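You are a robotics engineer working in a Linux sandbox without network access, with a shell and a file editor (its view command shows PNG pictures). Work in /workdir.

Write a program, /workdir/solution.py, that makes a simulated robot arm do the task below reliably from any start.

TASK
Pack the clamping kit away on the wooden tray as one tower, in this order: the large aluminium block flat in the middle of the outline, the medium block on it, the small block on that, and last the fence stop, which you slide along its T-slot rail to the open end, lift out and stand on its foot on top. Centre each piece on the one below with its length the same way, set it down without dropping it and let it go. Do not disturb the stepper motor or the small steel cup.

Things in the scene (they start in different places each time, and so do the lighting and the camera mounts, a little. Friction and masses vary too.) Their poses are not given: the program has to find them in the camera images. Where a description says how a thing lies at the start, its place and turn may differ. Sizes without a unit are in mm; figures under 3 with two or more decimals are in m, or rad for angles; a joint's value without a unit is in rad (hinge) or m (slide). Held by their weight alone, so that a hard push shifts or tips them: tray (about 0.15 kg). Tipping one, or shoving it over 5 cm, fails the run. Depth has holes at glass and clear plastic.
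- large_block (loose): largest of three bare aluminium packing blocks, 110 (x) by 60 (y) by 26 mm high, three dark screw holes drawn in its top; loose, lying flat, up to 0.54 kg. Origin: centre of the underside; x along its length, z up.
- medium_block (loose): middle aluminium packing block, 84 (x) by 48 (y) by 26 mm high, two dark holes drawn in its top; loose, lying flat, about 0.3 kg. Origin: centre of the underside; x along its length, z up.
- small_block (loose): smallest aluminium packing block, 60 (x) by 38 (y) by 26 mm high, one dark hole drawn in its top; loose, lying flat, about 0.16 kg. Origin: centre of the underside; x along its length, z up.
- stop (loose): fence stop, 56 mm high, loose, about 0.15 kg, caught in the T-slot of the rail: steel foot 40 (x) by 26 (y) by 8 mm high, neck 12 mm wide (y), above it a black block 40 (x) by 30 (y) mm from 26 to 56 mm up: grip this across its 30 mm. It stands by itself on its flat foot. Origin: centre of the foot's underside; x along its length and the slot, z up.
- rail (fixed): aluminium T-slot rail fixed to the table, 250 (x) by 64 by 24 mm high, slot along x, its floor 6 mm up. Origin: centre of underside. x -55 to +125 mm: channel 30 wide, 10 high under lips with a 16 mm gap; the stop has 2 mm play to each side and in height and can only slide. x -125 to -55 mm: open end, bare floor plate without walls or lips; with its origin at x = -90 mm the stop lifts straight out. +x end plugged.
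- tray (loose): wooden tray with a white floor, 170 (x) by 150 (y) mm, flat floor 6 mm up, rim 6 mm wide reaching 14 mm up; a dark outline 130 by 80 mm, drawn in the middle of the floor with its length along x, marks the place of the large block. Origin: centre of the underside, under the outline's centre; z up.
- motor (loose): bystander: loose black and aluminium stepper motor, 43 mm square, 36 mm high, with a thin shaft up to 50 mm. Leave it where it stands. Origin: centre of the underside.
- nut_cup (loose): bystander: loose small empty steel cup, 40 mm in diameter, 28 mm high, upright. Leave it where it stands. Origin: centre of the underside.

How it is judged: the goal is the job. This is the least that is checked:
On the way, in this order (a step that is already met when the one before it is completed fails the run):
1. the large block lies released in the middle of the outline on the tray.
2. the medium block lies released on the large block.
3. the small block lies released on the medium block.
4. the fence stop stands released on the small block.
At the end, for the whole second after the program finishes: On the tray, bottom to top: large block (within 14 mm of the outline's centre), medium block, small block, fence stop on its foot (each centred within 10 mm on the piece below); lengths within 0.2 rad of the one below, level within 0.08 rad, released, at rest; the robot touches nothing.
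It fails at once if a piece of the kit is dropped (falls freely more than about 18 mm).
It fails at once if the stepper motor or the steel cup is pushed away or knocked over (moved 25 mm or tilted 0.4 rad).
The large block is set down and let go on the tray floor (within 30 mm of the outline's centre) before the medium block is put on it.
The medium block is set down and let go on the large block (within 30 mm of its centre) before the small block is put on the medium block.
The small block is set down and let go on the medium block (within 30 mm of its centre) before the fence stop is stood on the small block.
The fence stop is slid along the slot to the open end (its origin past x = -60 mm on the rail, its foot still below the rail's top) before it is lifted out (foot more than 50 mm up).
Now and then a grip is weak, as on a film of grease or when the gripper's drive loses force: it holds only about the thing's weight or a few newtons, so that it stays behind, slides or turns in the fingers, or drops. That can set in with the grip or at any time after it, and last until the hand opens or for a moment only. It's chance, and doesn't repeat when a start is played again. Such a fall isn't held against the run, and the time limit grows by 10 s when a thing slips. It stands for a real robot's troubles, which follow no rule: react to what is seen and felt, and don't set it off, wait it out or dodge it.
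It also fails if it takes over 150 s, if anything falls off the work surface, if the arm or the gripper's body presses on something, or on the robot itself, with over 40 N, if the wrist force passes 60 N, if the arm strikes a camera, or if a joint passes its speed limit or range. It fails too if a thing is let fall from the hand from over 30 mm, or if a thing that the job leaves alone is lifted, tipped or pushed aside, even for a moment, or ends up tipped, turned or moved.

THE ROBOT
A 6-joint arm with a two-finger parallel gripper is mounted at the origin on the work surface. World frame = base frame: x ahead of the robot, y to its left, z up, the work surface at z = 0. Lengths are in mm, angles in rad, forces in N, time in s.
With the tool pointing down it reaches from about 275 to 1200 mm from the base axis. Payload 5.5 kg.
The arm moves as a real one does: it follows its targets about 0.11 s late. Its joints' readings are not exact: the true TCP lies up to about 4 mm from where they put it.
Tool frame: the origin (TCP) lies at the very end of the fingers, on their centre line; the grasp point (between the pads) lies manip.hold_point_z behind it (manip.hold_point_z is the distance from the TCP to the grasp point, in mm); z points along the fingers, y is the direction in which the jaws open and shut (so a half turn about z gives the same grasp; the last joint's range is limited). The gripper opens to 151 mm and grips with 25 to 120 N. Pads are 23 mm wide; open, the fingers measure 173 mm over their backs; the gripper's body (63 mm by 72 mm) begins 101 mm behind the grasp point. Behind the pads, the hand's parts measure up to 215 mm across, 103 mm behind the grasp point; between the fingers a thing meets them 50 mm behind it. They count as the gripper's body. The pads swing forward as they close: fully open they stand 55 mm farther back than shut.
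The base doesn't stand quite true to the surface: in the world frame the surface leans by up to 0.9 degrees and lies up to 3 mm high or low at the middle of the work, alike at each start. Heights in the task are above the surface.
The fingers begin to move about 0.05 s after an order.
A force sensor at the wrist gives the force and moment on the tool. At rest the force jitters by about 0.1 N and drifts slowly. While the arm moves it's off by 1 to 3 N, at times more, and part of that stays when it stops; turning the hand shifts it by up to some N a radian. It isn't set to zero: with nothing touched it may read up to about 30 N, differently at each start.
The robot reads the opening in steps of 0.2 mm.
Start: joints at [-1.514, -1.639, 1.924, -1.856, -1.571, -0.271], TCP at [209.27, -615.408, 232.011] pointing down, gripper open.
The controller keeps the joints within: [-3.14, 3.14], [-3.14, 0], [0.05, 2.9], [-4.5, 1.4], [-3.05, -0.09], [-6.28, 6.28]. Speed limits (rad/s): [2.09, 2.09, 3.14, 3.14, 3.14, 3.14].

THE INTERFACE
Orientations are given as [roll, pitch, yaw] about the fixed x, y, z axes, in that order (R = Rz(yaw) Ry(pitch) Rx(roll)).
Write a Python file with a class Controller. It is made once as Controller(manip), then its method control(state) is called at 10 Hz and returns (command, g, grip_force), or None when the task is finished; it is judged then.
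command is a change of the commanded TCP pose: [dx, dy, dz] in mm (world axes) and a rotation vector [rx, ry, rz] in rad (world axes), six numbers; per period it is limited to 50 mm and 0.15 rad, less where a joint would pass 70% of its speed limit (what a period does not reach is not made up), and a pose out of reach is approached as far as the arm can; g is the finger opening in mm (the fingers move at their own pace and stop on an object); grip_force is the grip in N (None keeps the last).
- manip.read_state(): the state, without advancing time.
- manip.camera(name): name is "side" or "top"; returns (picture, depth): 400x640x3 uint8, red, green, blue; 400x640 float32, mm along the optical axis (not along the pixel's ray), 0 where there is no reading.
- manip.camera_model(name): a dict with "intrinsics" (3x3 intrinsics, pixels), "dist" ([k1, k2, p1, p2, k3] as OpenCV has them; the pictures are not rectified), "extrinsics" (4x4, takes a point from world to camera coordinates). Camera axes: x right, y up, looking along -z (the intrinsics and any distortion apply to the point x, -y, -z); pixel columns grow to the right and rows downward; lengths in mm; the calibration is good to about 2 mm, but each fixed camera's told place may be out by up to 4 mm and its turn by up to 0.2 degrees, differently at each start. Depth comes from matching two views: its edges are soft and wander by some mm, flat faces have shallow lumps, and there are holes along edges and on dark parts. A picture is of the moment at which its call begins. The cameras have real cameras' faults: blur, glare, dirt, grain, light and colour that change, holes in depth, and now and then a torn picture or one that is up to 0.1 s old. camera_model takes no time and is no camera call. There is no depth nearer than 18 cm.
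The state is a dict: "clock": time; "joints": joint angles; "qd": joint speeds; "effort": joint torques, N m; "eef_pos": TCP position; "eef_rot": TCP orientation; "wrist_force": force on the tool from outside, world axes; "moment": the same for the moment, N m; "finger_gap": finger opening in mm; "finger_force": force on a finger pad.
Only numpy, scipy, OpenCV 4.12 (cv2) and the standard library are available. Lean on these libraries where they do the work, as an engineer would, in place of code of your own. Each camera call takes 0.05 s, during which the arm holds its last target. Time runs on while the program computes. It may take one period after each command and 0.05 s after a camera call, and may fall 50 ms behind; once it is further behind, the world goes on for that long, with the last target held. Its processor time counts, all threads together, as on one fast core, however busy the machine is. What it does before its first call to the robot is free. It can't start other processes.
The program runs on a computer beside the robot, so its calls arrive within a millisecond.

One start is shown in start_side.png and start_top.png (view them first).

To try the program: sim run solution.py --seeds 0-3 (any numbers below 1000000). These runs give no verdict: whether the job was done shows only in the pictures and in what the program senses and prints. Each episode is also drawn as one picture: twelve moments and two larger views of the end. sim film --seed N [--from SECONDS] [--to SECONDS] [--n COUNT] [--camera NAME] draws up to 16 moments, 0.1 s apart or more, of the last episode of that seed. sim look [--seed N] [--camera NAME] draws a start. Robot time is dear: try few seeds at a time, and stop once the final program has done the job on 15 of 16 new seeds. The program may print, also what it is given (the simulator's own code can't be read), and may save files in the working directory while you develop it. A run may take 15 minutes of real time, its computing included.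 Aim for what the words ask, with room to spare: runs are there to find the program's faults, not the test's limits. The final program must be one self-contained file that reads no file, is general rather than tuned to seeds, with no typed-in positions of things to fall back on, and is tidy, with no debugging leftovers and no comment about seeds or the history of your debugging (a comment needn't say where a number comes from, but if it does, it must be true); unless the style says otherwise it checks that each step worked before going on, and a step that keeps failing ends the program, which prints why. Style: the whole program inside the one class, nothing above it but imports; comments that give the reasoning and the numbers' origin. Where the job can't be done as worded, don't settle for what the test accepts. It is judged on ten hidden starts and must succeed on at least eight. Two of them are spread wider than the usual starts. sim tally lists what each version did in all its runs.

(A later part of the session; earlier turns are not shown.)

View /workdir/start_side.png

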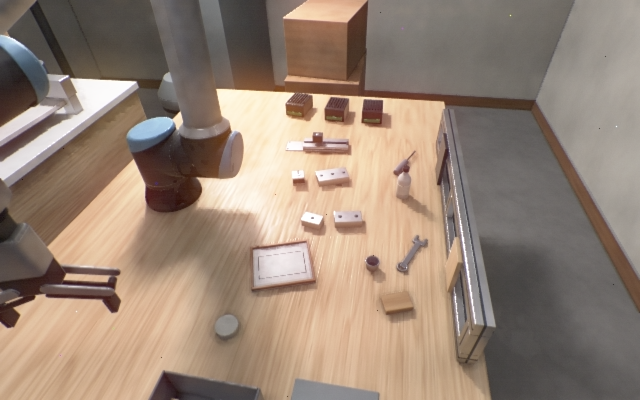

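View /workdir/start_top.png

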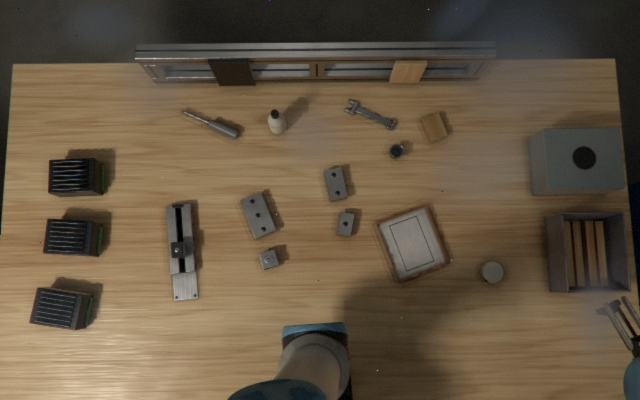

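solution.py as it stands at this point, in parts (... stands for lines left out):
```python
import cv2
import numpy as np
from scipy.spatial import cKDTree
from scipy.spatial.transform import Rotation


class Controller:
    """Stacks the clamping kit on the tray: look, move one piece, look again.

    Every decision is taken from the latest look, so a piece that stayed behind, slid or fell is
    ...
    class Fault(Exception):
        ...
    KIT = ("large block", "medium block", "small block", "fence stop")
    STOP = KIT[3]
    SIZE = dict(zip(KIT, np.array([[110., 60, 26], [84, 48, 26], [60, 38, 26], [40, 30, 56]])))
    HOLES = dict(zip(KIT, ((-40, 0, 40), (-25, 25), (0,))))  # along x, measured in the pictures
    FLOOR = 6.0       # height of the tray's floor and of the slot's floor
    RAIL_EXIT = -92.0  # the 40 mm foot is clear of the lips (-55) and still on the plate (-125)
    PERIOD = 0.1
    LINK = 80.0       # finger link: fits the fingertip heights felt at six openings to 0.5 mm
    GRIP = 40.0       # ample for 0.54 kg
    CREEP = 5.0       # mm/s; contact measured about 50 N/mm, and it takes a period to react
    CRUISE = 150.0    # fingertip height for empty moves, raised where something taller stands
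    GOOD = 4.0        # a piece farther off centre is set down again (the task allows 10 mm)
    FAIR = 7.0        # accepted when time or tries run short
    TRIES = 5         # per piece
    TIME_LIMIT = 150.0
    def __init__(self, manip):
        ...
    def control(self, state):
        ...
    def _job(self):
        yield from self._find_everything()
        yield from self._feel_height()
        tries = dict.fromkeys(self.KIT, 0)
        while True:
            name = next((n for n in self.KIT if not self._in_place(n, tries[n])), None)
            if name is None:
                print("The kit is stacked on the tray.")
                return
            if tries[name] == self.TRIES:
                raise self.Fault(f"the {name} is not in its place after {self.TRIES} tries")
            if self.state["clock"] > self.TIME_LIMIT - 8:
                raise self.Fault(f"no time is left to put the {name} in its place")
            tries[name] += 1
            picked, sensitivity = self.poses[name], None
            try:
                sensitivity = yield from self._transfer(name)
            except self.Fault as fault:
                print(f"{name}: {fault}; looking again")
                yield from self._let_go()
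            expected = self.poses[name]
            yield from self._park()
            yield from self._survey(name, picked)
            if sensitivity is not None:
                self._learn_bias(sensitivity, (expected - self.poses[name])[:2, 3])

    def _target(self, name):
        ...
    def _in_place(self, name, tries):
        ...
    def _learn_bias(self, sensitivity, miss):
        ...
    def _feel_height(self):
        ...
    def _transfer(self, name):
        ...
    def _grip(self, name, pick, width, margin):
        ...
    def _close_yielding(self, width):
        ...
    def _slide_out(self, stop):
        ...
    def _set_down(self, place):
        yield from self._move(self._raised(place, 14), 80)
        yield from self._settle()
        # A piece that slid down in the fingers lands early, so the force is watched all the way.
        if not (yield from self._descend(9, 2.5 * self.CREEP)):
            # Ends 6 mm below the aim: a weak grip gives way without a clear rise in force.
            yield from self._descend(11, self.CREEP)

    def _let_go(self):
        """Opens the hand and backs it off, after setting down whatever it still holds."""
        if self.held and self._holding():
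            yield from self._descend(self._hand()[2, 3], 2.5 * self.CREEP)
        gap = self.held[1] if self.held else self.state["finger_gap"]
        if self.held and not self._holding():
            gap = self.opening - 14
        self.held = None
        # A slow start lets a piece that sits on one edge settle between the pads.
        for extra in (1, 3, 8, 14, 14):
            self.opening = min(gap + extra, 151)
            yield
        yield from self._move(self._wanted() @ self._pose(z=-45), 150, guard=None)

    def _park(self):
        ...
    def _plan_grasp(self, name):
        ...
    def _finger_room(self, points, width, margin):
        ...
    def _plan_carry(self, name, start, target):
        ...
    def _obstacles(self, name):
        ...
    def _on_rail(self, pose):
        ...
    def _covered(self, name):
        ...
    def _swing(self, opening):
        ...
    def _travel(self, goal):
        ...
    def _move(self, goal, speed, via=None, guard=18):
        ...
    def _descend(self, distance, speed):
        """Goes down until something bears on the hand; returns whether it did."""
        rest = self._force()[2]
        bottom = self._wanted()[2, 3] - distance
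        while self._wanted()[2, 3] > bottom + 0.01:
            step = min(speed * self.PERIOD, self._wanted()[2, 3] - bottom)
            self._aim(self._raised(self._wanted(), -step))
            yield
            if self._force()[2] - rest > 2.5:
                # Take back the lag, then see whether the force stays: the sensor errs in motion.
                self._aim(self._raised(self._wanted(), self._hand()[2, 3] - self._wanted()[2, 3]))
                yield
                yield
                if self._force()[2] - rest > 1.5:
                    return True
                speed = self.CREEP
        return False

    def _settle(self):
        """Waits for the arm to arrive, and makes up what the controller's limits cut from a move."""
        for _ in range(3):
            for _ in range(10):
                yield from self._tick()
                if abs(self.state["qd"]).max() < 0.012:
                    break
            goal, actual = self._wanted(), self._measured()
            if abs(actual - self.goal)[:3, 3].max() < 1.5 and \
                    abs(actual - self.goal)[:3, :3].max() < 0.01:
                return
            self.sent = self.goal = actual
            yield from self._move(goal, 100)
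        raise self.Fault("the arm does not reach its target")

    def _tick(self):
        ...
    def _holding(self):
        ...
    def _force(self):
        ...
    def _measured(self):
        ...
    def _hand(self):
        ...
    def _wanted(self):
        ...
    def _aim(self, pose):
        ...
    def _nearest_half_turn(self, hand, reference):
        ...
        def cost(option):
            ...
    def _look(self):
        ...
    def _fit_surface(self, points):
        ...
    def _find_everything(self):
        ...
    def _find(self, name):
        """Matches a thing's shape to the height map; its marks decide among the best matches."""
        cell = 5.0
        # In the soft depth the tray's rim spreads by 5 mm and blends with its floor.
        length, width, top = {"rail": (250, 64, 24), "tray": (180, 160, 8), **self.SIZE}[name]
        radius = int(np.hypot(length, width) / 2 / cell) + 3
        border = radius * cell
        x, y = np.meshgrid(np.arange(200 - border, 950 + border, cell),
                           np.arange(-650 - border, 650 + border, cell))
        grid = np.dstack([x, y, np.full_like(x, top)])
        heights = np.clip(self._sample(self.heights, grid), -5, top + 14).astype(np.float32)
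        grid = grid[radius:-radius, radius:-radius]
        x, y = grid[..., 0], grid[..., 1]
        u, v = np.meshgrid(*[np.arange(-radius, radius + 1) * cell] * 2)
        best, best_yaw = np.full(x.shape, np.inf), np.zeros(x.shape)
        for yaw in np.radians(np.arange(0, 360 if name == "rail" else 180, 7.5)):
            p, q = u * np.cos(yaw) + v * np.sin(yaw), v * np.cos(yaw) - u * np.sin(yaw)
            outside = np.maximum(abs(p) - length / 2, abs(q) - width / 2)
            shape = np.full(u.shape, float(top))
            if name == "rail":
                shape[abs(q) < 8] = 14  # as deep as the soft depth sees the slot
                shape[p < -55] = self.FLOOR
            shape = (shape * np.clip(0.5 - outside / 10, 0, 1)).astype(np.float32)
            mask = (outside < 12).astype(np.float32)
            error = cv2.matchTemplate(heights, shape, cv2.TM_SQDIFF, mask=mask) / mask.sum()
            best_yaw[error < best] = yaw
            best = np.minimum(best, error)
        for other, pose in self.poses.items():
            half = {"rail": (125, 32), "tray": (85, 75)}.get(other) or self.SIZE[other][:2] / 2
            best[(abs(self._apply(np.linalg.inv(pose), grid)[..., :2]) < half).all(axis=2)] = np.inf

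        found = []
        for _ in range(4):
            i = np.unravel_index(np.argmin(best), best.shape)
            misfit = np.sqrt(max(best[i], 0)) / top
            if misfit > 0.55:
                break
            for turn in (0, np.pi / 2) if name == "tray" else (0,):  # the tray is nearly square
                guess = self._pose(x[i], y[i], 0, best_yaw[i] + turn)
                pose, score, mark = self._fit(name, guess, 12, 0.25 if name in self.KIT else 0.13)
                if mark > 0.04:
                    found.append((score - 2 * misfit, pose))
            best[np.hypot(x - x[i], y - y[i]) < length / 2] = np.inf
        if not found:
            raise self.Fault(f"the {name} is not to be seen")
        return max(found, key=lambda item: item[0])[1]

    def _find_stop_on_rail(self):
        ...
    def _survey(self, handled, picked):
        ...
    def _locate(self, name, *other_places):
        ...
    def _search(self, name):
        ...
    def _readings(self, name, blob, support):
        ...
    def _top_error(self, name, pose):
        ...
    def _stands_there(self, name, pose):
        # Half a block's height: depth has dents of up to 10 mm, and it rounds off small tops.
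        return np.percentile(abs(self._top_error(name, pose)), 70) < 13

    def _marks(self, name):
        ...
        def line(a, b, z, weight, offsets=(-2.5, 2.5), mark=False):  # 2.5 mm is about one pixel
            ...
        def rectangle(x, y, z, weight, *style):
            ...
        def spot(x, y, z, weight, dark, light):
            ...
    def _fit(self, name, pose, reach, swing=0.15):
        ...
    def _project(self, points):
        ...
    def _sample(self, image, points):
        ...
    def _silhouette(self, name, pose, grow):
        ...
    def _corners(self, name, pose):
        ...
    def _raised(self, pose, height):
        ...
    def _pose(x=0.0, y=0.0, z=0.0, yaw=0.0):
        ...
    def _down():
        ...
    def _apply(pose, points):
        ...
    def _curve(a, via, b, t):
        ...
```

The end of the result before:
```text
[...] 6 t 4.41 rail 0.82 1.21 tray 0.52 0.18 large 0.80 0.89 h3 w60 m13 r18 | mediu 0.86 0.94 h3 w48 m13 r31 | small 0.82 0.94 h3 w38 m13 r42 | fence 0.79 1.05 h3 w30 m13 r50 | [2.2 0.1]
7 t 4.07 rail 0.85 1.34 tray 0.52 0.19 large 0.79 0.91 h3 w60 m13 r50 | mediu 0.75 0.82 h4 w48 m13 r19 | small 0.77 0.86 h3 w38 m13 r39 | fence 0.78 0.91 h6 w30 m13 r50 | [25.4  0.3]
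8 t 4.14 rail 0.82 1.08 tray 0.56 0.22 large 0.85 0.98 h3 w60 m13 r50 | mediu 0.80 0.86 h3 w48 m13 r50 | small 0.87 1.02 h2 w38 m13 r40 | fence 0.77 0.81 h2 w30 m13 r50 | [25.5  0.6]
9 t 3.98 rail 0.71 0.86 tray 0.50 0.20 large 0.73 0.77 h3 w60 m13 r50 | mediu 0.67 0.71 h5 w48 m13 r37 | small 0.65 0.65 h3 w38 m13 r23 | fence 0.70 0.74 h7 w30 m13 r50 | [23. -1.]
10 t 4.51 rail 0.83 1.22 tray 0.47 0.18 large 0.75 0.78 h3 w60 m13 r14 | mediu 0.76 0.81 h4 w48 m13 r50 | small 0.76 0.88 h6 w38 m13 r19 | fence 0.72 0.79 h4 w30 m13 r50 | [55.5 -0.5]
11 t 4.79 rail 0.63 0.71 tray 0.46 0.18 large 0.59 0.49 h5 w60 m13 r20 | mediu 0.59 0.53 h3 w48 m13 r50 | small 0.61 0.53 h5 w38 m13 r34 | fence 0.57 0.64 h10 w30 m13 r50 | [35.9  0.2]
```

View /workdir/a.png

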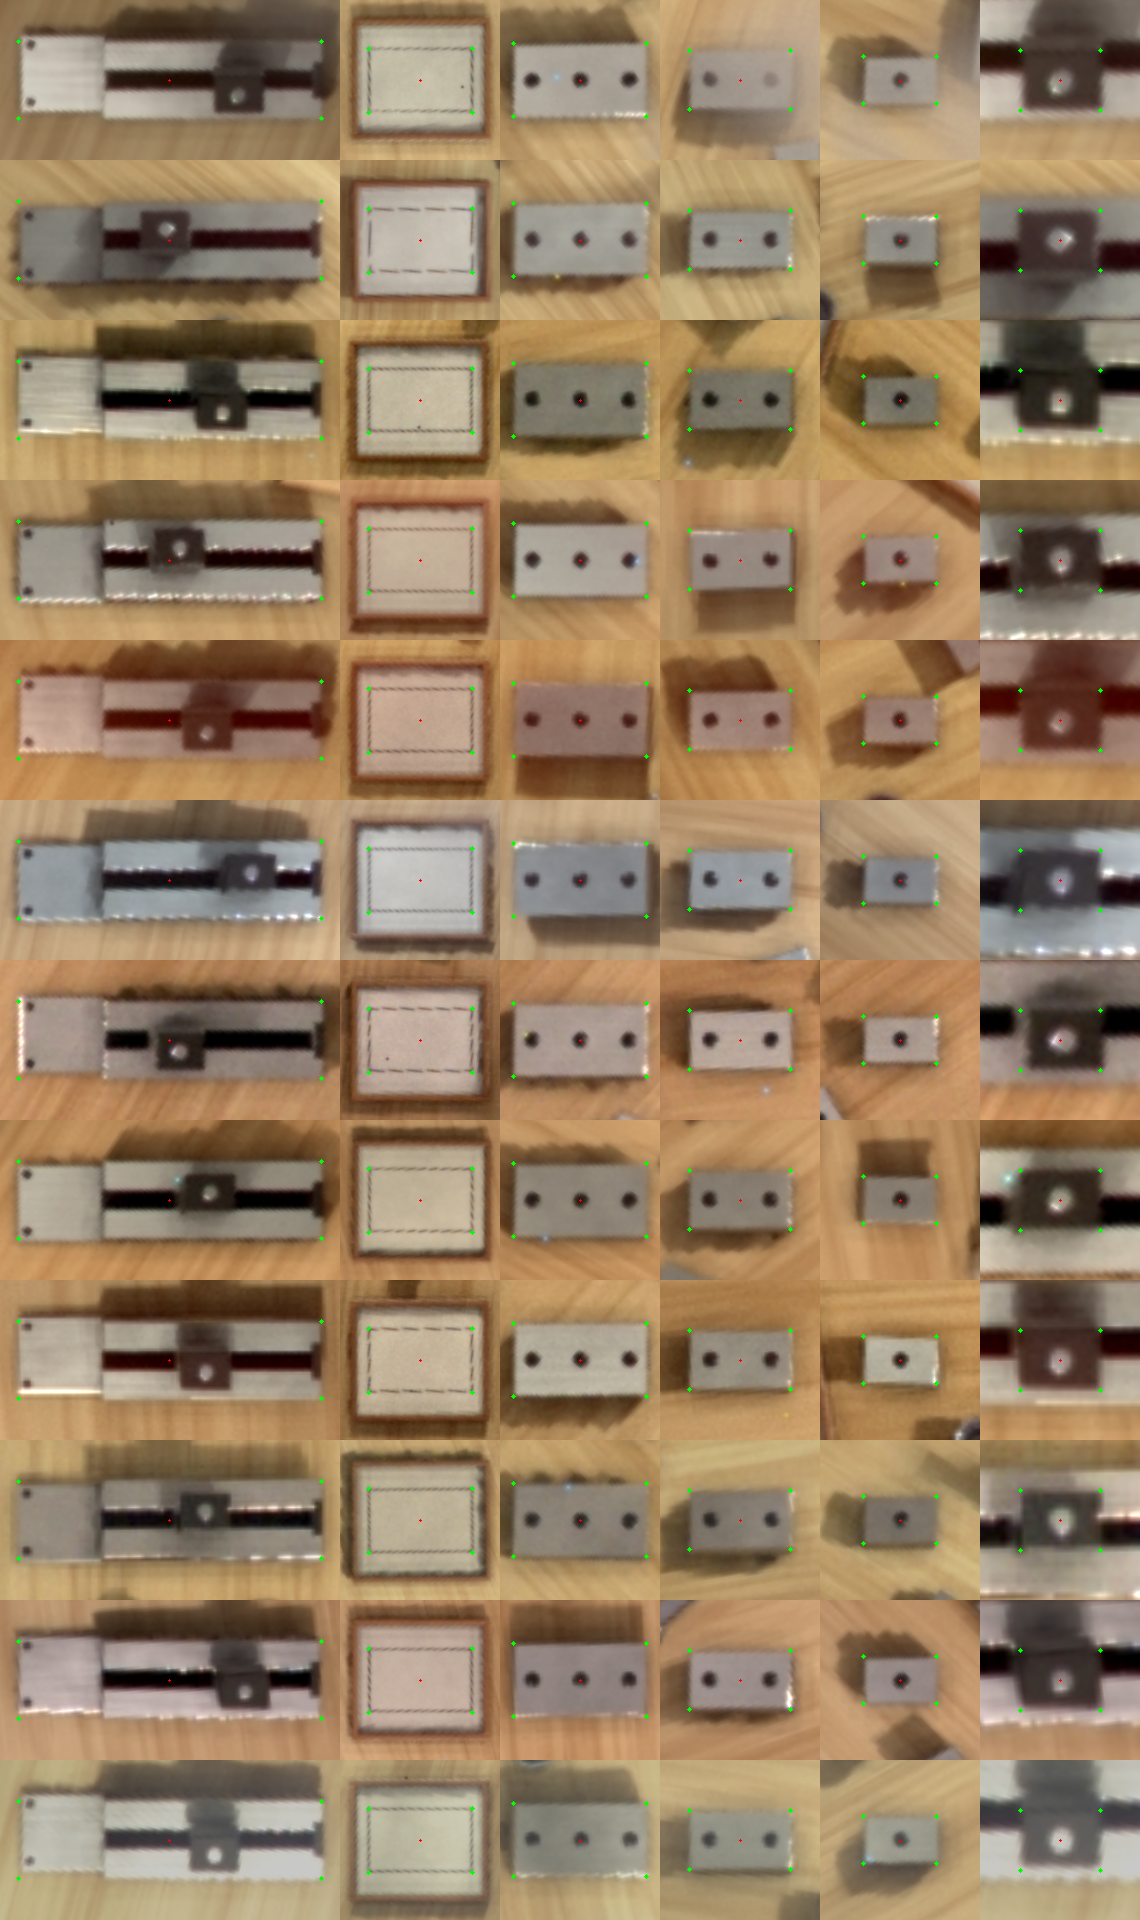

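```bash
cd /workdir; python3 - <<'E'
s=open('solution.py').read()
s=s.replace("import numpy as np\n","import numpy as np\nfrom scipy import fft\n")
s=s.replace('''        best, best_yaw = np.full(x.shape''','''        padded = [fft.next_fast_len(n, real=True) for n in heights.shape]
        spectra = fft.rfft2([heights ** 2, -2 * heights], padded)
        best, best_yaw = np.full(x.shape''')
a=s.index("            shape = (shape * np.clip(0.5");b=s.index("            best_yaw[error < best]")
s=s[:a]+'''            shape *= np.clip(0.5 - outside / 10, 0, 1)
            # Mean squared difference over the shape and a 12 mm band around it, at every place.
            weight = (outside < 12) / (outside < 12).sum()
            kernels = fft.rfft2(np.float32([weight, weight * shape]), padded)
            error = fft.irfft2((spectra * kernels.conj()).sum(axis=0), padded)
            error = error[:x.shape[0], :x.shape[1]] + (weight * shape ** 2).sum()
'''+s[b:]
s=s.replace('''        # Half a block's height: depth has dents of up to 10 mm, and it rounds off small tops.
        return np.percentile(abs(self._top_error(name, pose)), 70) < 13''','''        # Depth has dents of up to 10 mm, and it rounds off a top as small as the stop's.
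        error = np.percentile(abs(self._top_error(name, pose)), 70)
        return error < (20 if name == self.STOP else 13)''')
open('solution.py','w').write(s)
E
cat > wrap.py <<'E'

import pickle, os, time
np.set_printoptions(precision=1,suppress=True,linewidth=170)
Base=Controller
class Controller(Base):
    def __init__(s,m):
        super().__init__(m); s.tr=[]; s.looks=[]; s.phase=''; s.id=f'{int(time.time())%100000}_{os.getpid()}'; s.ph={}
    def control(s,st):
        r=super().control(st)
        s.tr.append((st['clock'],s.phase,*st['eef_pos'],*st['wrist_force'],st['finger_gap'],st['finger_force'],s.opening,*st['moment']))
        if s.held and st['finger_force']<25 and s._holding() and s.ph.get('w',-9)<st['clock']-2: s.ph['w']=st['clock'];s.p('LOW finger force',st['finger_force'],s.phase)
        if r is None:
            pickle.dump((s.tr,s.looks),open(f'log/{s.id}.pkl','wb')); print('log',s.id)
        return r
    def p(s,*a): print('%.1f'%s.state['clock'],*a)
    def _look(s):
        super()._look(); s.looks.append(dict(picture=s.picture,points=s.points.astype('f4'),heights=s.heights,scene=s.scene,K=s.K,extrinsics=s.extrinsics,poses=dict(getattr(s,'poses',{})),fixed=getattr(s,'fixed',None)))
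    def _feel_height(s):
        yield from super()._feel_height(); s.p('bias',s.bias)
    def _grip(s,n,pick,w,m):
        s.phase='grip'; yield from super()._grip(n,pick,w,m); s.phase='carry'
        s.info=f'{n} w{w:.0f} m{m} gap {s.state["finger_gap"]:.1f} yield {(s._wanted()-pick)[:2,3]}'
    def _slide_out(s,a):
        s.phase='slide';n=len(s.tr);h=s._wanted(); f=s._force(); yield from super()._slide_out(a); s.phase='carry'
        s.p('slide maxF',abs(np.array([t[5:8] for t in s.tr[n:]])-f).max(0),'moved',s.poses['rail'][:3,:3].T@(s._wanted()-h)[:3,3])
    def _set_down(s,place):
        s.phase='down';f=s._force();n=len(s.tr); yield from super()._set_down(place); s.phase='after'
        s.p(s.info,'contact dz %.1f F %.1f peak %.1f'%(s._hand()[2,3]-place[2,3],s._force()[2]-f[2],max(t[7] for t in s.tr[n:])-f[2]))
    def _search(s,n):
        r=super()._search(n); s.p('SEARCH',n,r[:3,3],np.round(r[2,:3],2).tolist()); return r
    def _survey(s,h,*a):
        yield from super()._survey(h,*a)
        e=np.linalg.inv(s._target(h))@s.poses[h]; s.p('   seen',h,e[:3,3],'yaw %.3f'%e[1,0],'bias',s.bias)
E
mkdir -p log; cat > go.sh <<'E'
cat solution.py wrap.py $2 > dev.py; sim run dev.py --seeds $1
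E
OMP_NUM_THREADS=1 python3 off.py | cut -c1-150; sh go.sh 0-1
```

```text
0 t 1.77 rail 0.76 0.93 tray 0.51 0.19 large 0.80 0.92 h3 w60 m13 r46 | mediu 0.46 0.28 h2 w48 m13 r17 | small 0.62 0.55 h3 w38 m13 r49 | fence 0.70 0
1 t 1.60 rail 0.72 0.99 tray 0.47 0.14 large 0.72 0.67 h5 w60 m13 r10 | mediu 0.70 0.70 h2 w48 m13 r27 | small 0.69 0.63 h4 w38 m13 r31 | fence 0.73 0
2 t 1.68 rail 0.83 1.25 tray 0.58 0.19 large 0.78 0.91 h3 w60 m13 r31 | mediu 0.77 0.92 h4 w48 m13 r19 | small 0.81 0.92 h3 w38 m13 r40 | fence 0.78 0
3 t 1.60 rail 0.77 0.99 tray 0.48 0.17 large 0.80 0.87 h4 w60 m13 r50 | mediu 0.75 0.77 h4 w48 m13 r50 | small 0.72 0.70 h2 w38 m13 r33 | fence 0.74 0
4 t 1.60 rail 0.76 1.03 tray 0.53 0.20 large 0.72 0.74 h3 w60 m13 r40 | mediu 0.77 0.78 h4 w48 m13 r50 | small 0.75 0.79 h4 w38 m13 r16 | fence 0.75 0
5 t 1.56 rail 0.72 0.98 tray 0.45 0.15 large 0.69 0.69 h3 w60 m13 r50 | mediu 0.73 0.72 h3 w48 m13 r19 | small 0.68 0.66 h4 w38 m13 r50 | fence 0.68 0
6 t 1.32 rail 0.82 1.21 tray 0.52 0.18 large 0.80 0.89 h3 w60 m13 r18 | mediu 0.86 0.94 h3 w48 m13 r31 | small 0.82 0.94 h3 w38 m13 r42 | fence 0.79 1
7 t 1.35 rail 0.85 1.34 tray 0.52 0.19 large 0.79 0.91 h3 w60 m13 r50 | mediu 0.75 0.82 h4 w48 m13 r19 | small 0.77 0.86 h3 w38 m13 r39 | fence 0.78 0
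8 t 1.43 rail 0.82 1.08 tray 0.56 0.22 large 0.85 0.98 h3 w60 m13 r50 | mediu 0.80 0.86 h3 w48 m13 r50 | small 0.87 1.02 h2 w38 m13 r40 | fence 0.77 0
9 t 1.31 rail 0.71 0.86 tray 0.50 0.20 large 0.73 0.77 h3 w60 m13 r50 | mediu 0.67 0.71 h5 w48 m13 r37 | small 0.65 0.65 h3 w38 m13 r23 | fence 0.70 0
10 t 1.31 rail 0.83 1.22 tray 0.47 0.18 large 0.75 0.78 h3 w60 m13 r14 | mediu 0.76 0.81 h4 w48 m13 r50 | small 0.76 0.88 h6 w38 m13 r19 | fence 0.72 
11 t 1.22 rail 0.63 0.71 tray 0.46 0.18 large 0.59 0.49 h5 w60 m13 r20 | mediu 0.59 0.53 h3 w48 m13 r50 | small 0.61 0.53 h5 w38 m13 r34 | fence 0.57 
seed 0: stopped at 150.01 s: out of time (150.01 s, 0.5 s of it while the program computed)
  peaks (forces smoothed over 0.04 s; joint_speed as a share of its limit): {'wrist_N': 13.54, 'joint_speed': 0.6}
  printed:
    10.6 bias [0.  0.  4.2]
    17.1 large block w60 m13 gap 58.6 yield [0. 0.] contact dz 0.7 F 4.3 peak 7.3
seed 1: stopped at 126.34 s: the force at the wrist passed 60 N (126.34 s, 0.57 s of it while the program computed)
  peaks (forces smoothed over 0.04 s; joint_speed as a share of its limit): {'wrist_N': 62.84, 'joint_speed': 0.54}
  printed:
    125.1 bias [ 0.  0. -0.]
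seed 0 drawn, picture: /workdir/pics/film_18_0.png
seed 1 drawn, picture: /workdir/pics/film_18_1.png
2 run
```

View /workdir/pics/film_18_0.png

View /workdir/pics/film_18_1.png

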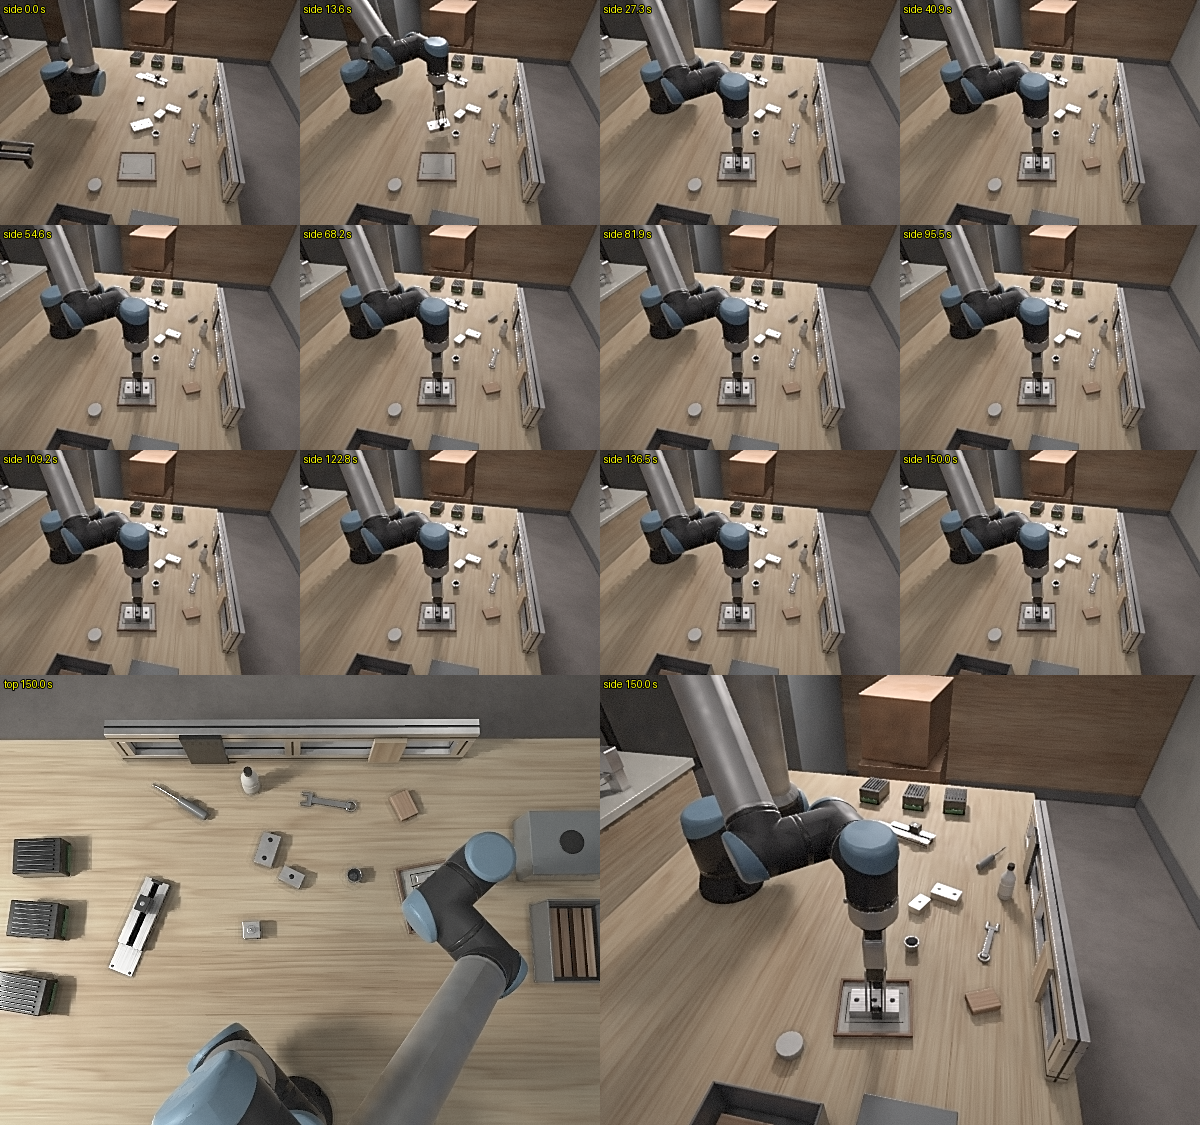

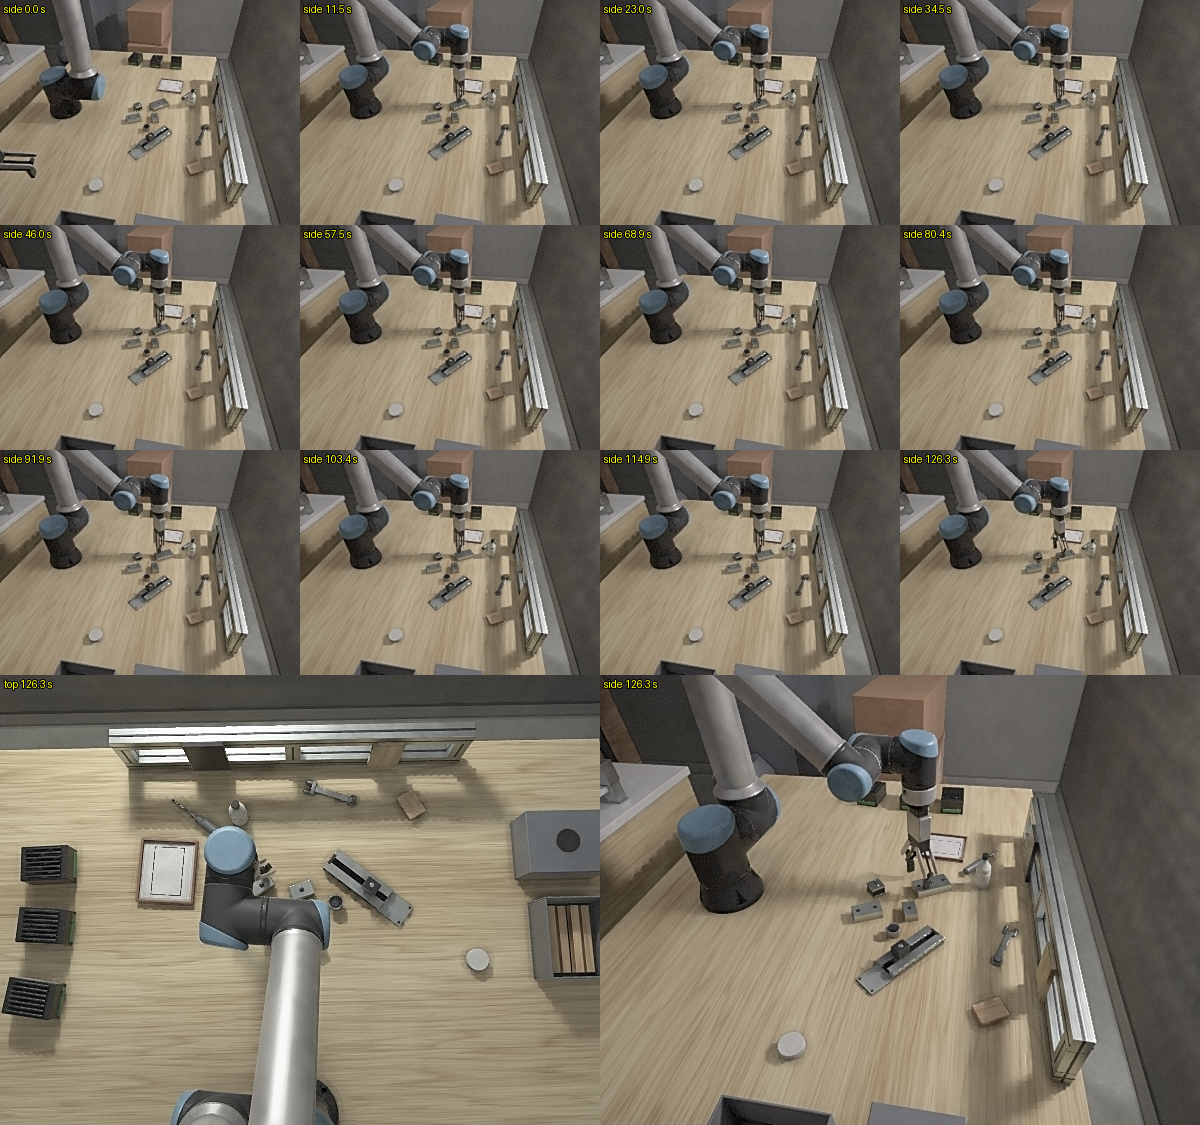

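```bash
cd /workdir; python3 - <<'E'
s=open('solution.py').read()
a=s.index('        rest = self._force()[2]\n');b=s.index('    def _settle')
s=s[:a]+'''        rest, last_touch = self._force()[2], np.inf
        bottom = self._wanted()[2, 3] - distance
        while self._wanted()[2, 3] > bottom + 0.01:
            step = min(speed * self.PERIOD, self._wanted()[2, 3] - bottom)
            self._aim(self._raised(self._wanted(), -step))
            yield
            if self._force()[2] - rest > 2.5:
                # Take back the lag but for 0.1 mm. The sensor errs in motion, so it is a contact
                # only if the force stays, or comes again at the same height.
                touch = self._hand()[2, 3]
                self._aim(self._raised(self._wanted(), touch - 0.1 - self._wanted()[2, 3]))
                yield
                yield
                if self._force()[2] - rest > 1.5 or last_touch - touch < 0.5:
                    return True
                speed, last_touch = self.CREEP, touch
        return False

'''+s[b:]
a=s.index('    def _let_go');b=s.index('        # A slow start lets')
s=s[:a]+'''    def _abandon(self):
        """Frees the hand after a fault, without letting fall what it still holds."""
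        if self.held and self._holding():
            yield from self._descend(self._hand()[2, 3], 2.5 * self.CREEP)
        yield from self._let_go()

    def _let_go(self):
        # An empty hand does not open: a piece that fell may lie against the back of a finger.
        gap = self.state["finger_gap"] - (0 if self.held and self._holding() else 14)
        self.held = None
'''+s[b:]
s=s.replace('''looking again")
                yield from self._let_go()''','''looking again")
                yield from self._abandon()''')
s=s.replace('''            if self.state["clock"] > self.TIME_LIMIT - 8:
                raise self.Fault(f"no time is left to put the {name} in its place")
''','')
open('solution.py','w').write(s)
E
sed -i 's/        if r is None:/        if st["clock"]-s.ph.setdefault("t",{}).setdefault(len(s.looks),st["clock"])>45: r=None; print("WATCHDOG",s.phase)\n        if r is None:/' wrap.py
sh go.sh 0-1
```

```text
seed 0: ran (80.97 s, 0.97 s of it while the program computed)
  peaks (forces smoothed over 0.04 s; joint_speed as a share of its limit): {'wrist_N': 14.02, 'joint_speed': 0.63}
  printed:
    7.4 bias [0.  0.  4.2]
    13.9 large block w60 m13 gap 58.6 yield [0. 0.] contact dz 0.7 F 7.5 peak 8.1
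    17.5    seen large block [0.4 2.  0. ] yaw -0.000 bias [0.  0.  4.2]
    28.4 medium block w48 m13 gap 46.4 yield [0. 0.] contact dz 0.9 F 3.8 peak 7.8
    31.9    seen medium block [2.1 0.6 0. ] yaw -0.010 bias [-0.2 -1.5  4.2]
    38.0 LOW finger force 17.39755153656006 carry
    41.1 small block w38 m13 gap 36.1 yield [0. 0.] contact dz 4.6 F 4.7 peak 7.3
    44.5    seen small block [-2.   0.4  0. ] yaw -0.023 bias [-1.6 -2.5  4.2]
    56.7 slide maxF [ 3.4  3.1 10.4] moved [-147.2    0.    29. ]
    64.3 fence stop w30 m13 gap 28.7 yield [-0.2 -0.6] contact dz 1.1 F 3.8 peak 7.5
    67.9    seen fence stop [4.6 0.  0. ] yaw -0.009 bias [-3.8 -2.5  4.2]
    76.2 fence stop w30 m13 gap 28.4 yield [-0.  0.] contact dz 0.3 F 3.5 peak 9.0
    79.7    seen fence stop [0. 0. 0.] yaw 0.067 bias [-6.2 -3.8  4.2]
    The kit is stacked on the tray.
    log 17916_19537
seed 1: ran (100.63 s, 1.23 s of it while the program computed)
  peaks (forces smoothed over 0.04 s; joint_speed as a share of its limit): {'wrist_N': 14.79, 'joint_speed': 0.56}
  printed:
    7.8 bias [ 0.  0. -0.]
    9.9 LOW finger force 21.32039487361908 carry
    large block: it slipped out of the fingers; looking again
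    14.0    seen large block [ -44.1 -223.1   -6. ] yaw 0.668 bias [ 0.  0. -0.]
    20.9 LOW finger force 10.49824208021164 carry
    large block: it slipped out of the fingers; looking again
    24.9    seen large block [ -51.2 -215.6   -6. ] yaw 0.668 bias [ 0.  0. -0.]
    33.7 large block w60 m13 gap 58.6 yield [-0.  0.] contact dz -0.2 F 5.3 peak 7.3
    37.4    seen large block [-9.7 10.3  0. ] yaw 0.008 bias [ 0.  0. -0.]
    44.3 large block w60 m13 gap 58.6 yield [-0.  0.] contact dz 0.5 F 5.3 peak 9.7
    48.2    seen large block [0. 0. 0.] yaw 0.016 bias [  2.9 -10.5  -0. ]
    59.7 medium block w48 m13 gap 46.4 yield [-0.  0.] contact dz -1.3 F 3.9 peak 5.4
    63.3    seen medium block [-3.   0.3  0. ] yaw 0.010 bias [  2.9 -10.5  -0. ]
    73.6 small block w38 m13 gap 36.3 yield [-0. -0.] contact dz -1.2 F 4.0 peak 8.2
    77.3    seen small block [-1.5 -1.1  0. ] yaw -0.013 bias [  4.3 -11.1  -0. ]
    87.9 slide maxF [4.1 3.7 9.7] moved [-89.5   0.   29. ]
    95.7 fence stop w30 m13 gap 28.7 yield [-0.9  0.8] contact dz -2.2 F 2.4 peak 6.5
    99.3    seen fence stop [3.  1.1 0. ] yaw 0.029 bias [  5.5 -10.7  -0. ]
    The kit is stacked on the tray.
    log 17916_19538
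seed 0 drawn, picture: /workdir/pics/film_20_0.png
seed 1 drawn, picture: /workdir/pics/film_20_1.png
2 run
```

View /workdir/pics/film_20_1.png

```bash
cd /workdir; cat > tr.py <<'E'
import pickle,sys
tr,_=pickle.load(open(f'log/{sys.argv[1]}.pkl','rb'))
for t in tr:
    if float(sys.argv[2])<=t[0]<=float(sys.argv[3]):print('%.1f %-6s'%t[:2],' '.join('%7.1f'%x for x in t[2:11]),' '.join('%6.3f'%x for x in t[11:]))
E
python3 tr.py 17916_19538 7.5 11; echo; python3 tr.py 17916_19538 18.8 21.5;echo; python3 tr.py 17916_19537 35.5 41.5;  sim film --seed 1 --from 8 --to 11 --camera side
```

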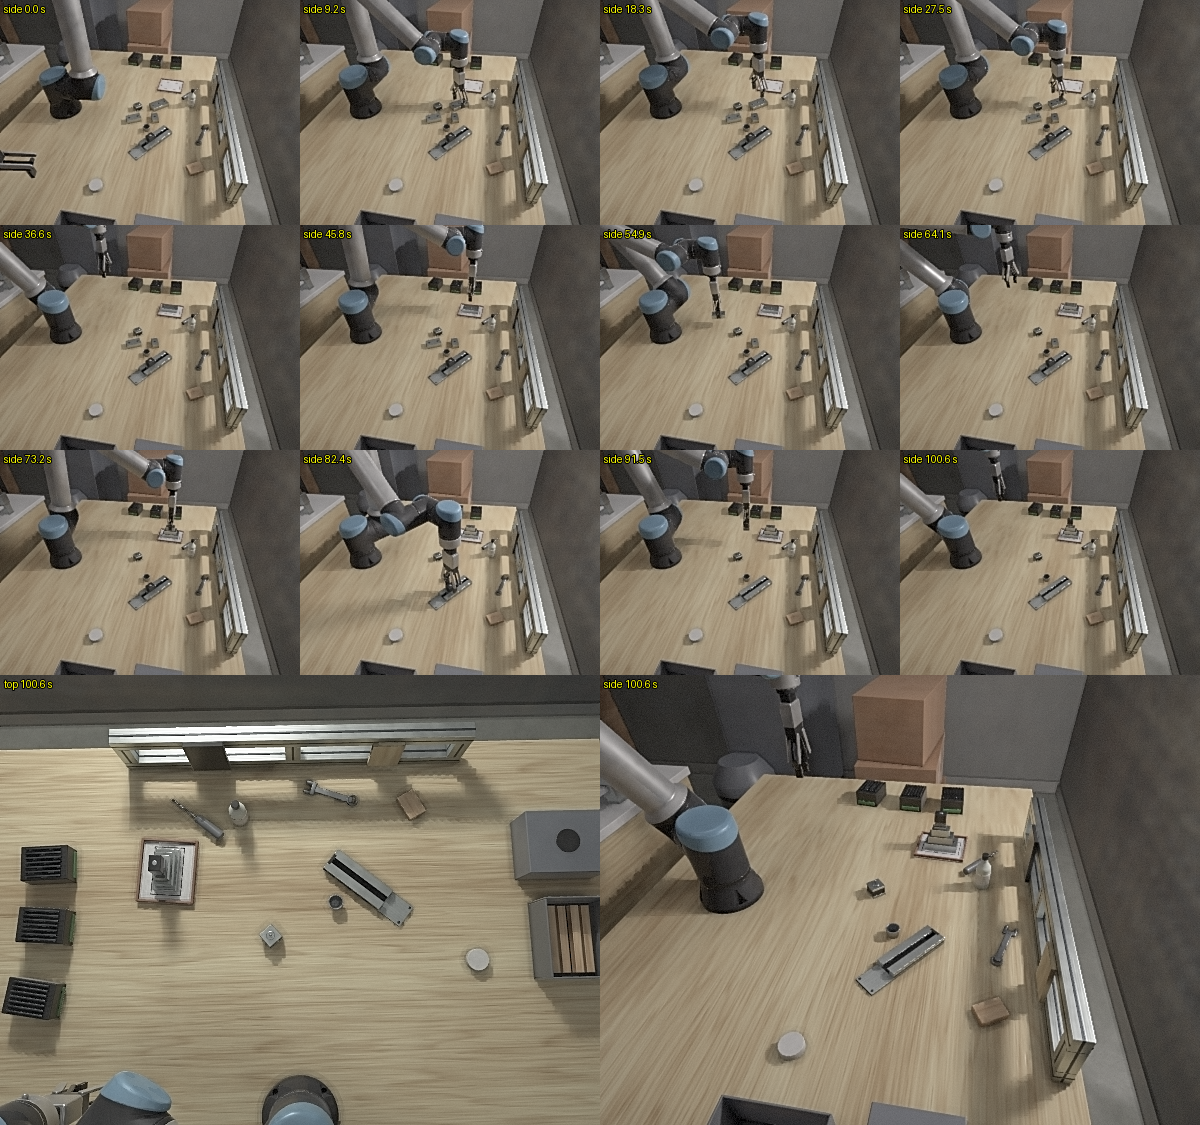

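```text
7.6          566.1   116.5    28.3    -2.1    -4.4    -2.5     0.0     0.0     0.0 -0.017 -0.010  0.057
7.7          565.9   116.5    31.9    -2.5    -4.7    -2.2     0.0     0.0     0.0 -0.027 -0.022  0.055
7.8 grip     566.1   116.5    37.8    -1.7    -5.0    -0.8    -0.0     0.0    86.0 -0.017 -0.048  0.051
7.9 grip     566.3   116.4    42.1    -1.9    -4.2    -1.6     6.5     0.0    86.0 -0.022 -0.036  0.059
8.0 grip     566.3   116.5    43.7    -1.7    -4.4    -1.8    22.2     0.0    86.0 -0.021 -0.040  0.064
8.1 grip     566.3   116.5    44.0    -2.0    -4.1    -1.6    38.2     0.0    86.0 -0.026 -0.016  0.061
8.2 grip     566.2   116.5    43.9    -1.5    -4.1    -1.7    54.3     0.0    86.0 -0.024 -0.027  0.055
8.3 grip     566.2   116.4    42.9    -2.0    -4.4    -1.4    70.3     0.0    86.0 -0.027 -0.024  0.059
8.4 grip     566.3   116.5    40.6    -2.0    -4.5    -1.5    85.3     0.0    86.0 -0.019 -0.030  0.068
8.5 grip     566.2   116.5    36.8    -1.9    -4.1    -1.7    86.0     0.0    86.0 -0.032 -0.033  0.054
8.6 grip     566.2   116.5    32.3    -2.1    -4.1    -1.8    86.0     0.0    86.0 -0.027 -0.033  0.055
8.7 grip     566.2   116.5    27.1    -2.3    -4.1    -2.0    86.0     0.0    86.0 -0.030 -0.028  0.049
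8.8 grip     566.1   116.5    21.7    -1.5    -4.1    -1.8    86.0     0.0    86.0 -0.025 -0.024  0.055
8.9 grip     566.0   116.5    16.5    -2.0    -4.7    -1.6    86.0     0.0    86.0 -0.025 -0.028  0.050
9.0 grip     566.0   116.5    11.8    -2.3    -4.0    -2.1    86.0     0.0    86.0 -0.023 -0.021  0.052
9.1 grip     566.0   116.5     8.0    -1.5    -4.4    -2.2    86.0     0.0    86.0 -0.027 -0.030  0.054
9.2 grip     565.9   116.5     5.4    -1.8    -4.3    -1.7    86.0     0.0    86.0 -0.019 -0.021  0.060
9.3 grip     565.9   116.5     4.2    -1.8    -4.0    -1.7    86.0     0.0    86.0 -0.023 -0.030  0.051
9.4 grip     565.9   116.5     4.0    -1.9    -4.1    -1.9    86.0     0.0    48.0 -0.030 -0.041  0.054
9.5 grip     566.1   116.4     4.1     0.8    -9.8     0.8    79.6     1.3    48.0 -1.700 -0.917  0.056
9.6 grip     566.4   116.3     4.3     0.0    -6.5    -0.3    63.8     0.6    48.0 -0.748 -0.544  0.054
9.7 grip     566.6   116.4     4.5    -2.5    -4.7     6.4    58.6    43.5    48.0 -0.029  0.270  0.060
9.8 grip     566.7   116.4     4.6    -2.3    -4.6     6.1    58.6    43.6    48.0 -0.042  0.253  0.065
9.9 carry    566.6   116.4     4.4    -0.8    -4.3    -2.7    59.3    21.3    48.0 -0.084 -0.476  0.065
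10.0 carry    566.0   116.4     4.9    -1.5    -4.9    -3.9    59.5    12.7    48.0 -0.322 -0.294  0.060
10.1 carry    565.8   116.4     9.6    -0.9    -4.6    -3.9    59.5    11.2    48.0 -0.339 -0.264  0.054
10.2 carry    566.0   116.4    19.9    -2.5    -4.0    -2.6    59.5     6.7    48.0  0.166  0.124  0.062
10.3 carry    566.5   116.4    32.9    -1.2    -4.4    -0.8    48.0     0.0    35.0 -0.024 -0.045  0.058
10.4 carry    567.1   116.4    43.3    -1.2    -4.3     0.1    41.6     0.0    37.0 -0.028 -0.079  0.060
10.5 carry    567.0   116.3    45.8    -1.8    -4.0    -1.5    37.0     0.0    42.0 -0.027 -0.022  0.044
10.6 carry    566.8   116.4    46.1    -1.7    -4.1    -2.0    41.6     0.0    48.0 -0.026 -0.017  0.038
10.7 carry    566.7   116.4    46.0    -1.7    -3.9    -1.7    47.3     0.0    48.0 -0.019 -0.025  0.053
10.8 carry    566.7   116.4    46.0    -1.9    -4.1    -2.0    48.0     0.0    48.0 -0.024 -0.025  0.050
10.9 carry    566.6   116.4    46.8    -1.8    -3.8    -2.5    48.0     0.0    48.0 -0.029 -0.025  0.047
11.0 carry    566.4   116.4    51.4    -1.8    -3.8    -2.3    48.0     0.0    48.0 -0.023 -0.026  0.059

18.9 grip     560.2   125.0    43.9     0.7    -0.8    -1.6    86.0     0.0    86.0 -0.031  0.002 -0.022
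19.0 grip     560.2   124.9    42.9     0.7    -0.6    -1.5    86.0     0.0    86.0 -0.028  0.003 -0.016
19.1 grip     560.2   125.0    40.6     0.6    -0.8    -1.6    86.0     0.0    86.0 -0.025  0.007 -0.016
19.2 grip     560.2   125.0    36.9     0.5    -0.7    -1.6    86.0     0.0    86.0 -0.033  0.007 -0.013
19.3 grip     560.2   125.0    32.3     1.0    -0.5    -2.2    86.0     0.0    86.0 -0.029  0.002 -0.010
19.4 grip     560.1   125.0    27.2     1.0    -1.2    -1.9    86.0     0.0    86.0 -0.035  0.018 -0.016
19.5 grip     560.1   125.0    21.8     0.6    -0.7    -1.5    86.0     0.0    86.0 -0.028  0.011 -0.023
19.6 grip     560.0   125.0    16.6     0.4    -0.9    -1.9    86.0     0.0    86.0 -0.030  0.009 -0.010
19.7 grip     560.0   125.0    11.8     0.1    -1.0    -1.5    86.0     0.0    86.0 -0.033  0.019 -0.022
19.8 grip     559.9   125.0     8.0     1.0    -1.0    -2.1    86.0     0.0    86.0 -0.034  0.014 -0.014
19.9 grip     559.8   125.0     5.4     0.6    -0.3    -2.3    86.0     0.0    86.0 -0.032  0.012 -0.008
20.0 grip     559.9   125.0     4.3     0.6    -0.7    -1.9    86.0     0.0    86.0 -0.025  0.014 -0.015
20.1 grip     560.0   125.0     4.1     0.7    -0.5    -2.0    86.0     0.0    48.0 -0.024  0.010 -0.006
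20.2 grip     560.0   125.0     4.1     6.7   -11.0     3.2    79.8     3.0    48.0 -3.426 -2.217 -0.002
20.3 grip     560.3   124.9     4.2     2.1    -2.7    -0.6    63.8     0.6    48.0 -0.739 -0.503 -0.010
20.4 grip     560.6   124.9     4.6     0.2    -0.8     6.3    58.6    43.5    48.0 -0.033  0.323 -0.003
20.5 grip     560.7   124.9     4.6     0.2    -0.7     6.0    58.6    43.5    48.0 -0.040  0.301 -0.000
20.6 carry    560.6   125.0     4.5     1.4    -0.8     3.2    58.6    43.4    48.0 -0.165 -0.346  0.015
20.7 carry    560.0   125.0     5.1     0.4    -0.9    -5.9    58.6    42.2    48.0 -0.105 -0.066 -0.004
20.8 carry    559.6   125.0    10.6     0.6    -0.7    -5.1    58.8    30.3    48.0 -0.207 -0.106 -0.013
20.9 carry    560.0   125.0    22.2    -0.4    -1.5    -3.6    58.8    10.5    48.0  0.024  0.047 -0.014
21.0 carry    560.8   124.9    34.3     0.9    -0.5    -1.2    48.0     0.0    35.0 -0.028 -0.024 -0.021
21.1 carry    561.1   124.9    41.0     0.8    -0.8    -1.0    41.6     0.0    37.0 -0.036 -0.004 -0.017
21.2 carry    561.0   124.9    42.5     0.8    -0.5    -1.9    37.0     0.0    42.0 -0.029  0.019 -0.018
21.3 carry    560.8   124.9    42.6     0.9    -0.5    -1.9    41.6     0.0    48.0 -0.028  0.020 -0.010
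21.4 carry    560.7   125.0    42.5     0.6    -0.6    -2.0    47.3     0.0    48.0 -0.026  0.025 -0.012
21.5 carry    560.7   124.9    42.5     0.7    -0.5    -2.1    48.0     0.0    48.0 -0.036  0.012 -0.014

35.5 grip     594.1     2.1    25.7     4.3     2.7    -6.9    64.1     0.0    64.0  0.151 -0.108  0.042
35.6 grip     594.0     2.1    20.5     4.8     3.1    -7.3    64.1     0.0    64.0  0.161 -0.120  0.054
35.7 grip     593.9     2.1    15.8     4.0     3.1    -7.7    64.1     0.0    64.0  0.152 -0.106  0.051
35.8 grip     593.9     2.0    11.9     4.2     3.5    -7.5    64.1     0.0    64.0  0.142 -0.101  0.046
35.9 grip     593.9     2.1     9.4     4.2     3.0    -7.3    64.1     0.0    64.0  0.148 -0.099  0.048
36.0 grip     593.9     2.1     8.2     4.4     3.2    -6.9    64.1     0.0    64.0  0.149 -0.118  0.040
36.1 grip     593.9     2.1     8.0     4.5     3.2    -7.1    64.1     0.0    26.0  0.146 -0.122  0.050
36.2 grip     594.0     2.0     8.0     4.5     3.0    -6.9    57.6     0.0    26.0  0.146 -0.132  0.060
36.3 grip     593.9     2.1     8.0     5.6     2.8    -6.7    41.8     0.0    26.0  0.061 -0.372  0.054
36.4 grip     594.4     1.9     8.3     4.6     3.1    -3.2    36.1    42.3    26.0  0.182 -0.070  0.039
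36.5 grip     594.4     1.9     8.3     4.3     3.2    -2.9    36.1    42.3    26.0  0.163 -0.106  0.041
36.6 carry    594.4     1.9     8.3     4.7     2.9    -2.9    36.1    42.3    26.0  0.159 -0.106  0.044
36.7 carry    594.0     2.0     8.6     3.9     3.3    -9.6    36.1    41.6    26.0  0.163 -0.070  0.043
36.8 carry    593.6     2.2    11.8     4.2     2.7    -9.7    36.1    41.6    26.0  0.164 -0.088  0.056
36.9 carry    593.6     2.2    19.6     4.7     3.3    -9.7    36.1    41.6    26.0  0.158 -0.100  0.052
37.0 carry    593.9     2.1    31.2     4.7     1.9    -9.5    36.1    41.6    26.0  0.151 -0.116  0.054
37.1 carry    594.2     2.1    44.7     3.9     2.9    -8.8    36.1    41.6    26.0  0.139 -0.113  0.053
37.2 carry    594.4     2.1    58.4     3.7     2.8    -8.6    36.1    41.6    26.0  0.154 -0.114  0.054
37.3 carry    594.6     2.1    70.4     4.8     3.4    -7.6    36.1    41.7    26.0  0.145 -0.126  0.055
37.4 carry    594.8     2.1    79.0     4.4     2.8    -8.2    36.1    41.7    26.0  0.150 -0.123  0.046
37.5 carry    594.6     1.7    83.0     4.7     3.0    -8.4    36.1    41.7    26.0  0.216 -0.156  0.058
37.6 carry    592.8    -0.5    83.8     4.5     3.6    -8.8    36.1    41.7    26.0  0.274 -0.194  0.059
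37.7 carry    588.8    -5.9    83.9     4.9     3.7    -8.4    36.1    41.7    26.0  0.279 -0.205  0.052
37.8 carry    582.6   -14.8    83.9     4.5     3.6    -8.3    36.1    41.7    26.0  0.270 -0.180  0.050
37.9 carry    574.7   -27.0    84.0     4.9     3.1    -7.6    36.1    41.6    26.0  0.272 -0.154  0.057
38.0 carry    565.6   -42.2    84.1     4.3     3.6    -8.4    37.3    17.4    26.0  0.248 -0.130  0.046
38.1 carry    556.1   -60.3    84.3     3.8     4.0    -8.5    35.9    47.4    26.0  0.236 -0.112  0.047
38.2 carry    546.5   -80.8    84.3     3.9     2.0    -7.8    35.9    47.4    26.0  0.227 -0.112  0.043
38.3 carry    537.7  -103.5    84.4     4.4     2.1    -7.8    35.9    47.4    26.0  0.222 -0.095  0.053
38.4 carry    530.2  -128.0    84.5     5.1     1.8    -7.9    35.9    47.4    26.0  0.191 -0.082  0.055
38.5 carry    524.4  -153.6    84.6     4.3     1.6    -8.4    35.9    47.4    26.0  0.175 -0.084  0.055
38.6 carry    520.7  -180.0    84.7     4.0     2.7    -9.1    35.9    47.4    26.0  0.152 -0.078  0.051
38.7 carry    519.1  -206.4    84.8     4.4     2.3    -8.9    35.9    47.4    26.0  0.109 -0.089  0.049
38.8 carry    519.6  -232.1    84.9     4.4     1.2    -8.4    35.9    47.4    26.0  0.073 -0.092  0.051
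38.9 carry    521.8  -256.7    85.0     5.5     1.0    -9.1    35.9    47.4    26.0  0.054 -0.124  0.053
39.0 carry    525.4  -279.4    85.1     4.9     1.0    -9.4    35.9    47.4    26.0  0.021 -0.138  0.051
39.1 carry    529.8  -299.7    85.1     4.4     0.5    -9.2    35.9    47.4    26.0 -0.005 -0.148  0.038
39.2 carry    534.6  -317.3    85.1     3.7     0.7    -9.1    35.9    47.4    26.0 -0.023 -0.183  0.052
39.3 carry    539.0  -331.7    85.1     4.5     0.7    -8.5    35.9    47.4    26.0 -0.026 -0.196  0.045
39.4 carry    542.8  -342.6    85.2     4.3    -0.3    -8.2    35.9    47.4    26.0 -0.053 -0.214  0.047
39.5 down     545.3  -349.5    85.1     4.9    -0.7    -9.0    35.9    47.4    26.0 -0.075 -0.251  0.054
39.6 down     546.4  -352.5    84.8     5.3     0.3    -8.4    35.9    47.4    26.0 -0.011 -0.223  0.050
39.7 down     546.6  -353.1    83.2     4.9     0.1    -8.7    35.9    47.4    26.0  0.067 -0.187  0.048
39.8 down     546.6  -353.1    81.5     4.7     0.5    -9.0    35.9    47.4    26.0  0.093 -0.175  0.050
39.9 down     546.6  -353.1    81.1     4.9     0.6    -8.9    35.9    47.4    26.0  0.091 -0.188  0.046
40.0 down     546.6  -353.1    80.9     4.6     0.5    -8.5    35.9    47.4    26.0  0.092 -0.189  0.051
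40.1 down     546.6  -353.2    79.9     4.7     0.2    -8.7    35.9    47.4    26.0  0.084 -0.177  0.049
40.2 down     546.6  -353.1    78.7     4.6     0.2    -8.5    35.9    47.4    26.0  0.080 -0.182  0.050
40.3 down     546.6  -353.1    77.4     4.7     0.1    -8.7    35.9    47.4    26.0  0.076 -0.181  0.042
40.4 down     546.6  -353.2    76.2     4.6     0.3    -8.6    35.9    47.4    26.0  0.092 -0.174  0.037
40.5 down     546.6  -353.2    75.0     4.8     0.2    -8.5    35.9    47.4    26.0  0.081 -0.187  0.047
40.6 down     546.6  -353.2    73.7     4.8     0.3    -8.5    35.9    47.4    26.0  0.086 -0.183  0.047
40.7 down     546.6  -353.1    72.6     4.7     0.3    -8.6    35.9    47.4    26.0  0.093 -0.173  0.041
40.8 down     546.6  -353.1    72.1     4.4     0.4    -8.6    35.9    47.4    26.0  0.085 -0.182  0.043
40.9 down     546.7  -353.2    71.7     3.9     1.4    -3.8    35.9    48.0    26.0  0.421  0.173  0.009
41.0 down     546.8  -353.4    71.7     3.6     1.8    -1.7    35.9    48.3    26.0  0.500  0.405  0.005
41.1 after    546.8  -353.4    71.8     3.9     0.7    -4.4    35.9    48.1    36.9  0.177  0.203  0.029
41.2 after    546.7  -353.3    71.7     4.8     0.4    -7.7    37.0    22.9    38.9  0.033 -0.191  0.047
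41.3 after    546.7  -353.3    71.7     4.7     0.4    -7.2    38.7     0.0    43.9  0.085 -0.191  0.052
41.4 after    546.7  -353.3    71.6     4.7     0.5    -7.0    43.5     0.0    49.9  0.084 -0.179  0.046
picture: /workdir/pics/part_0_1.png
```

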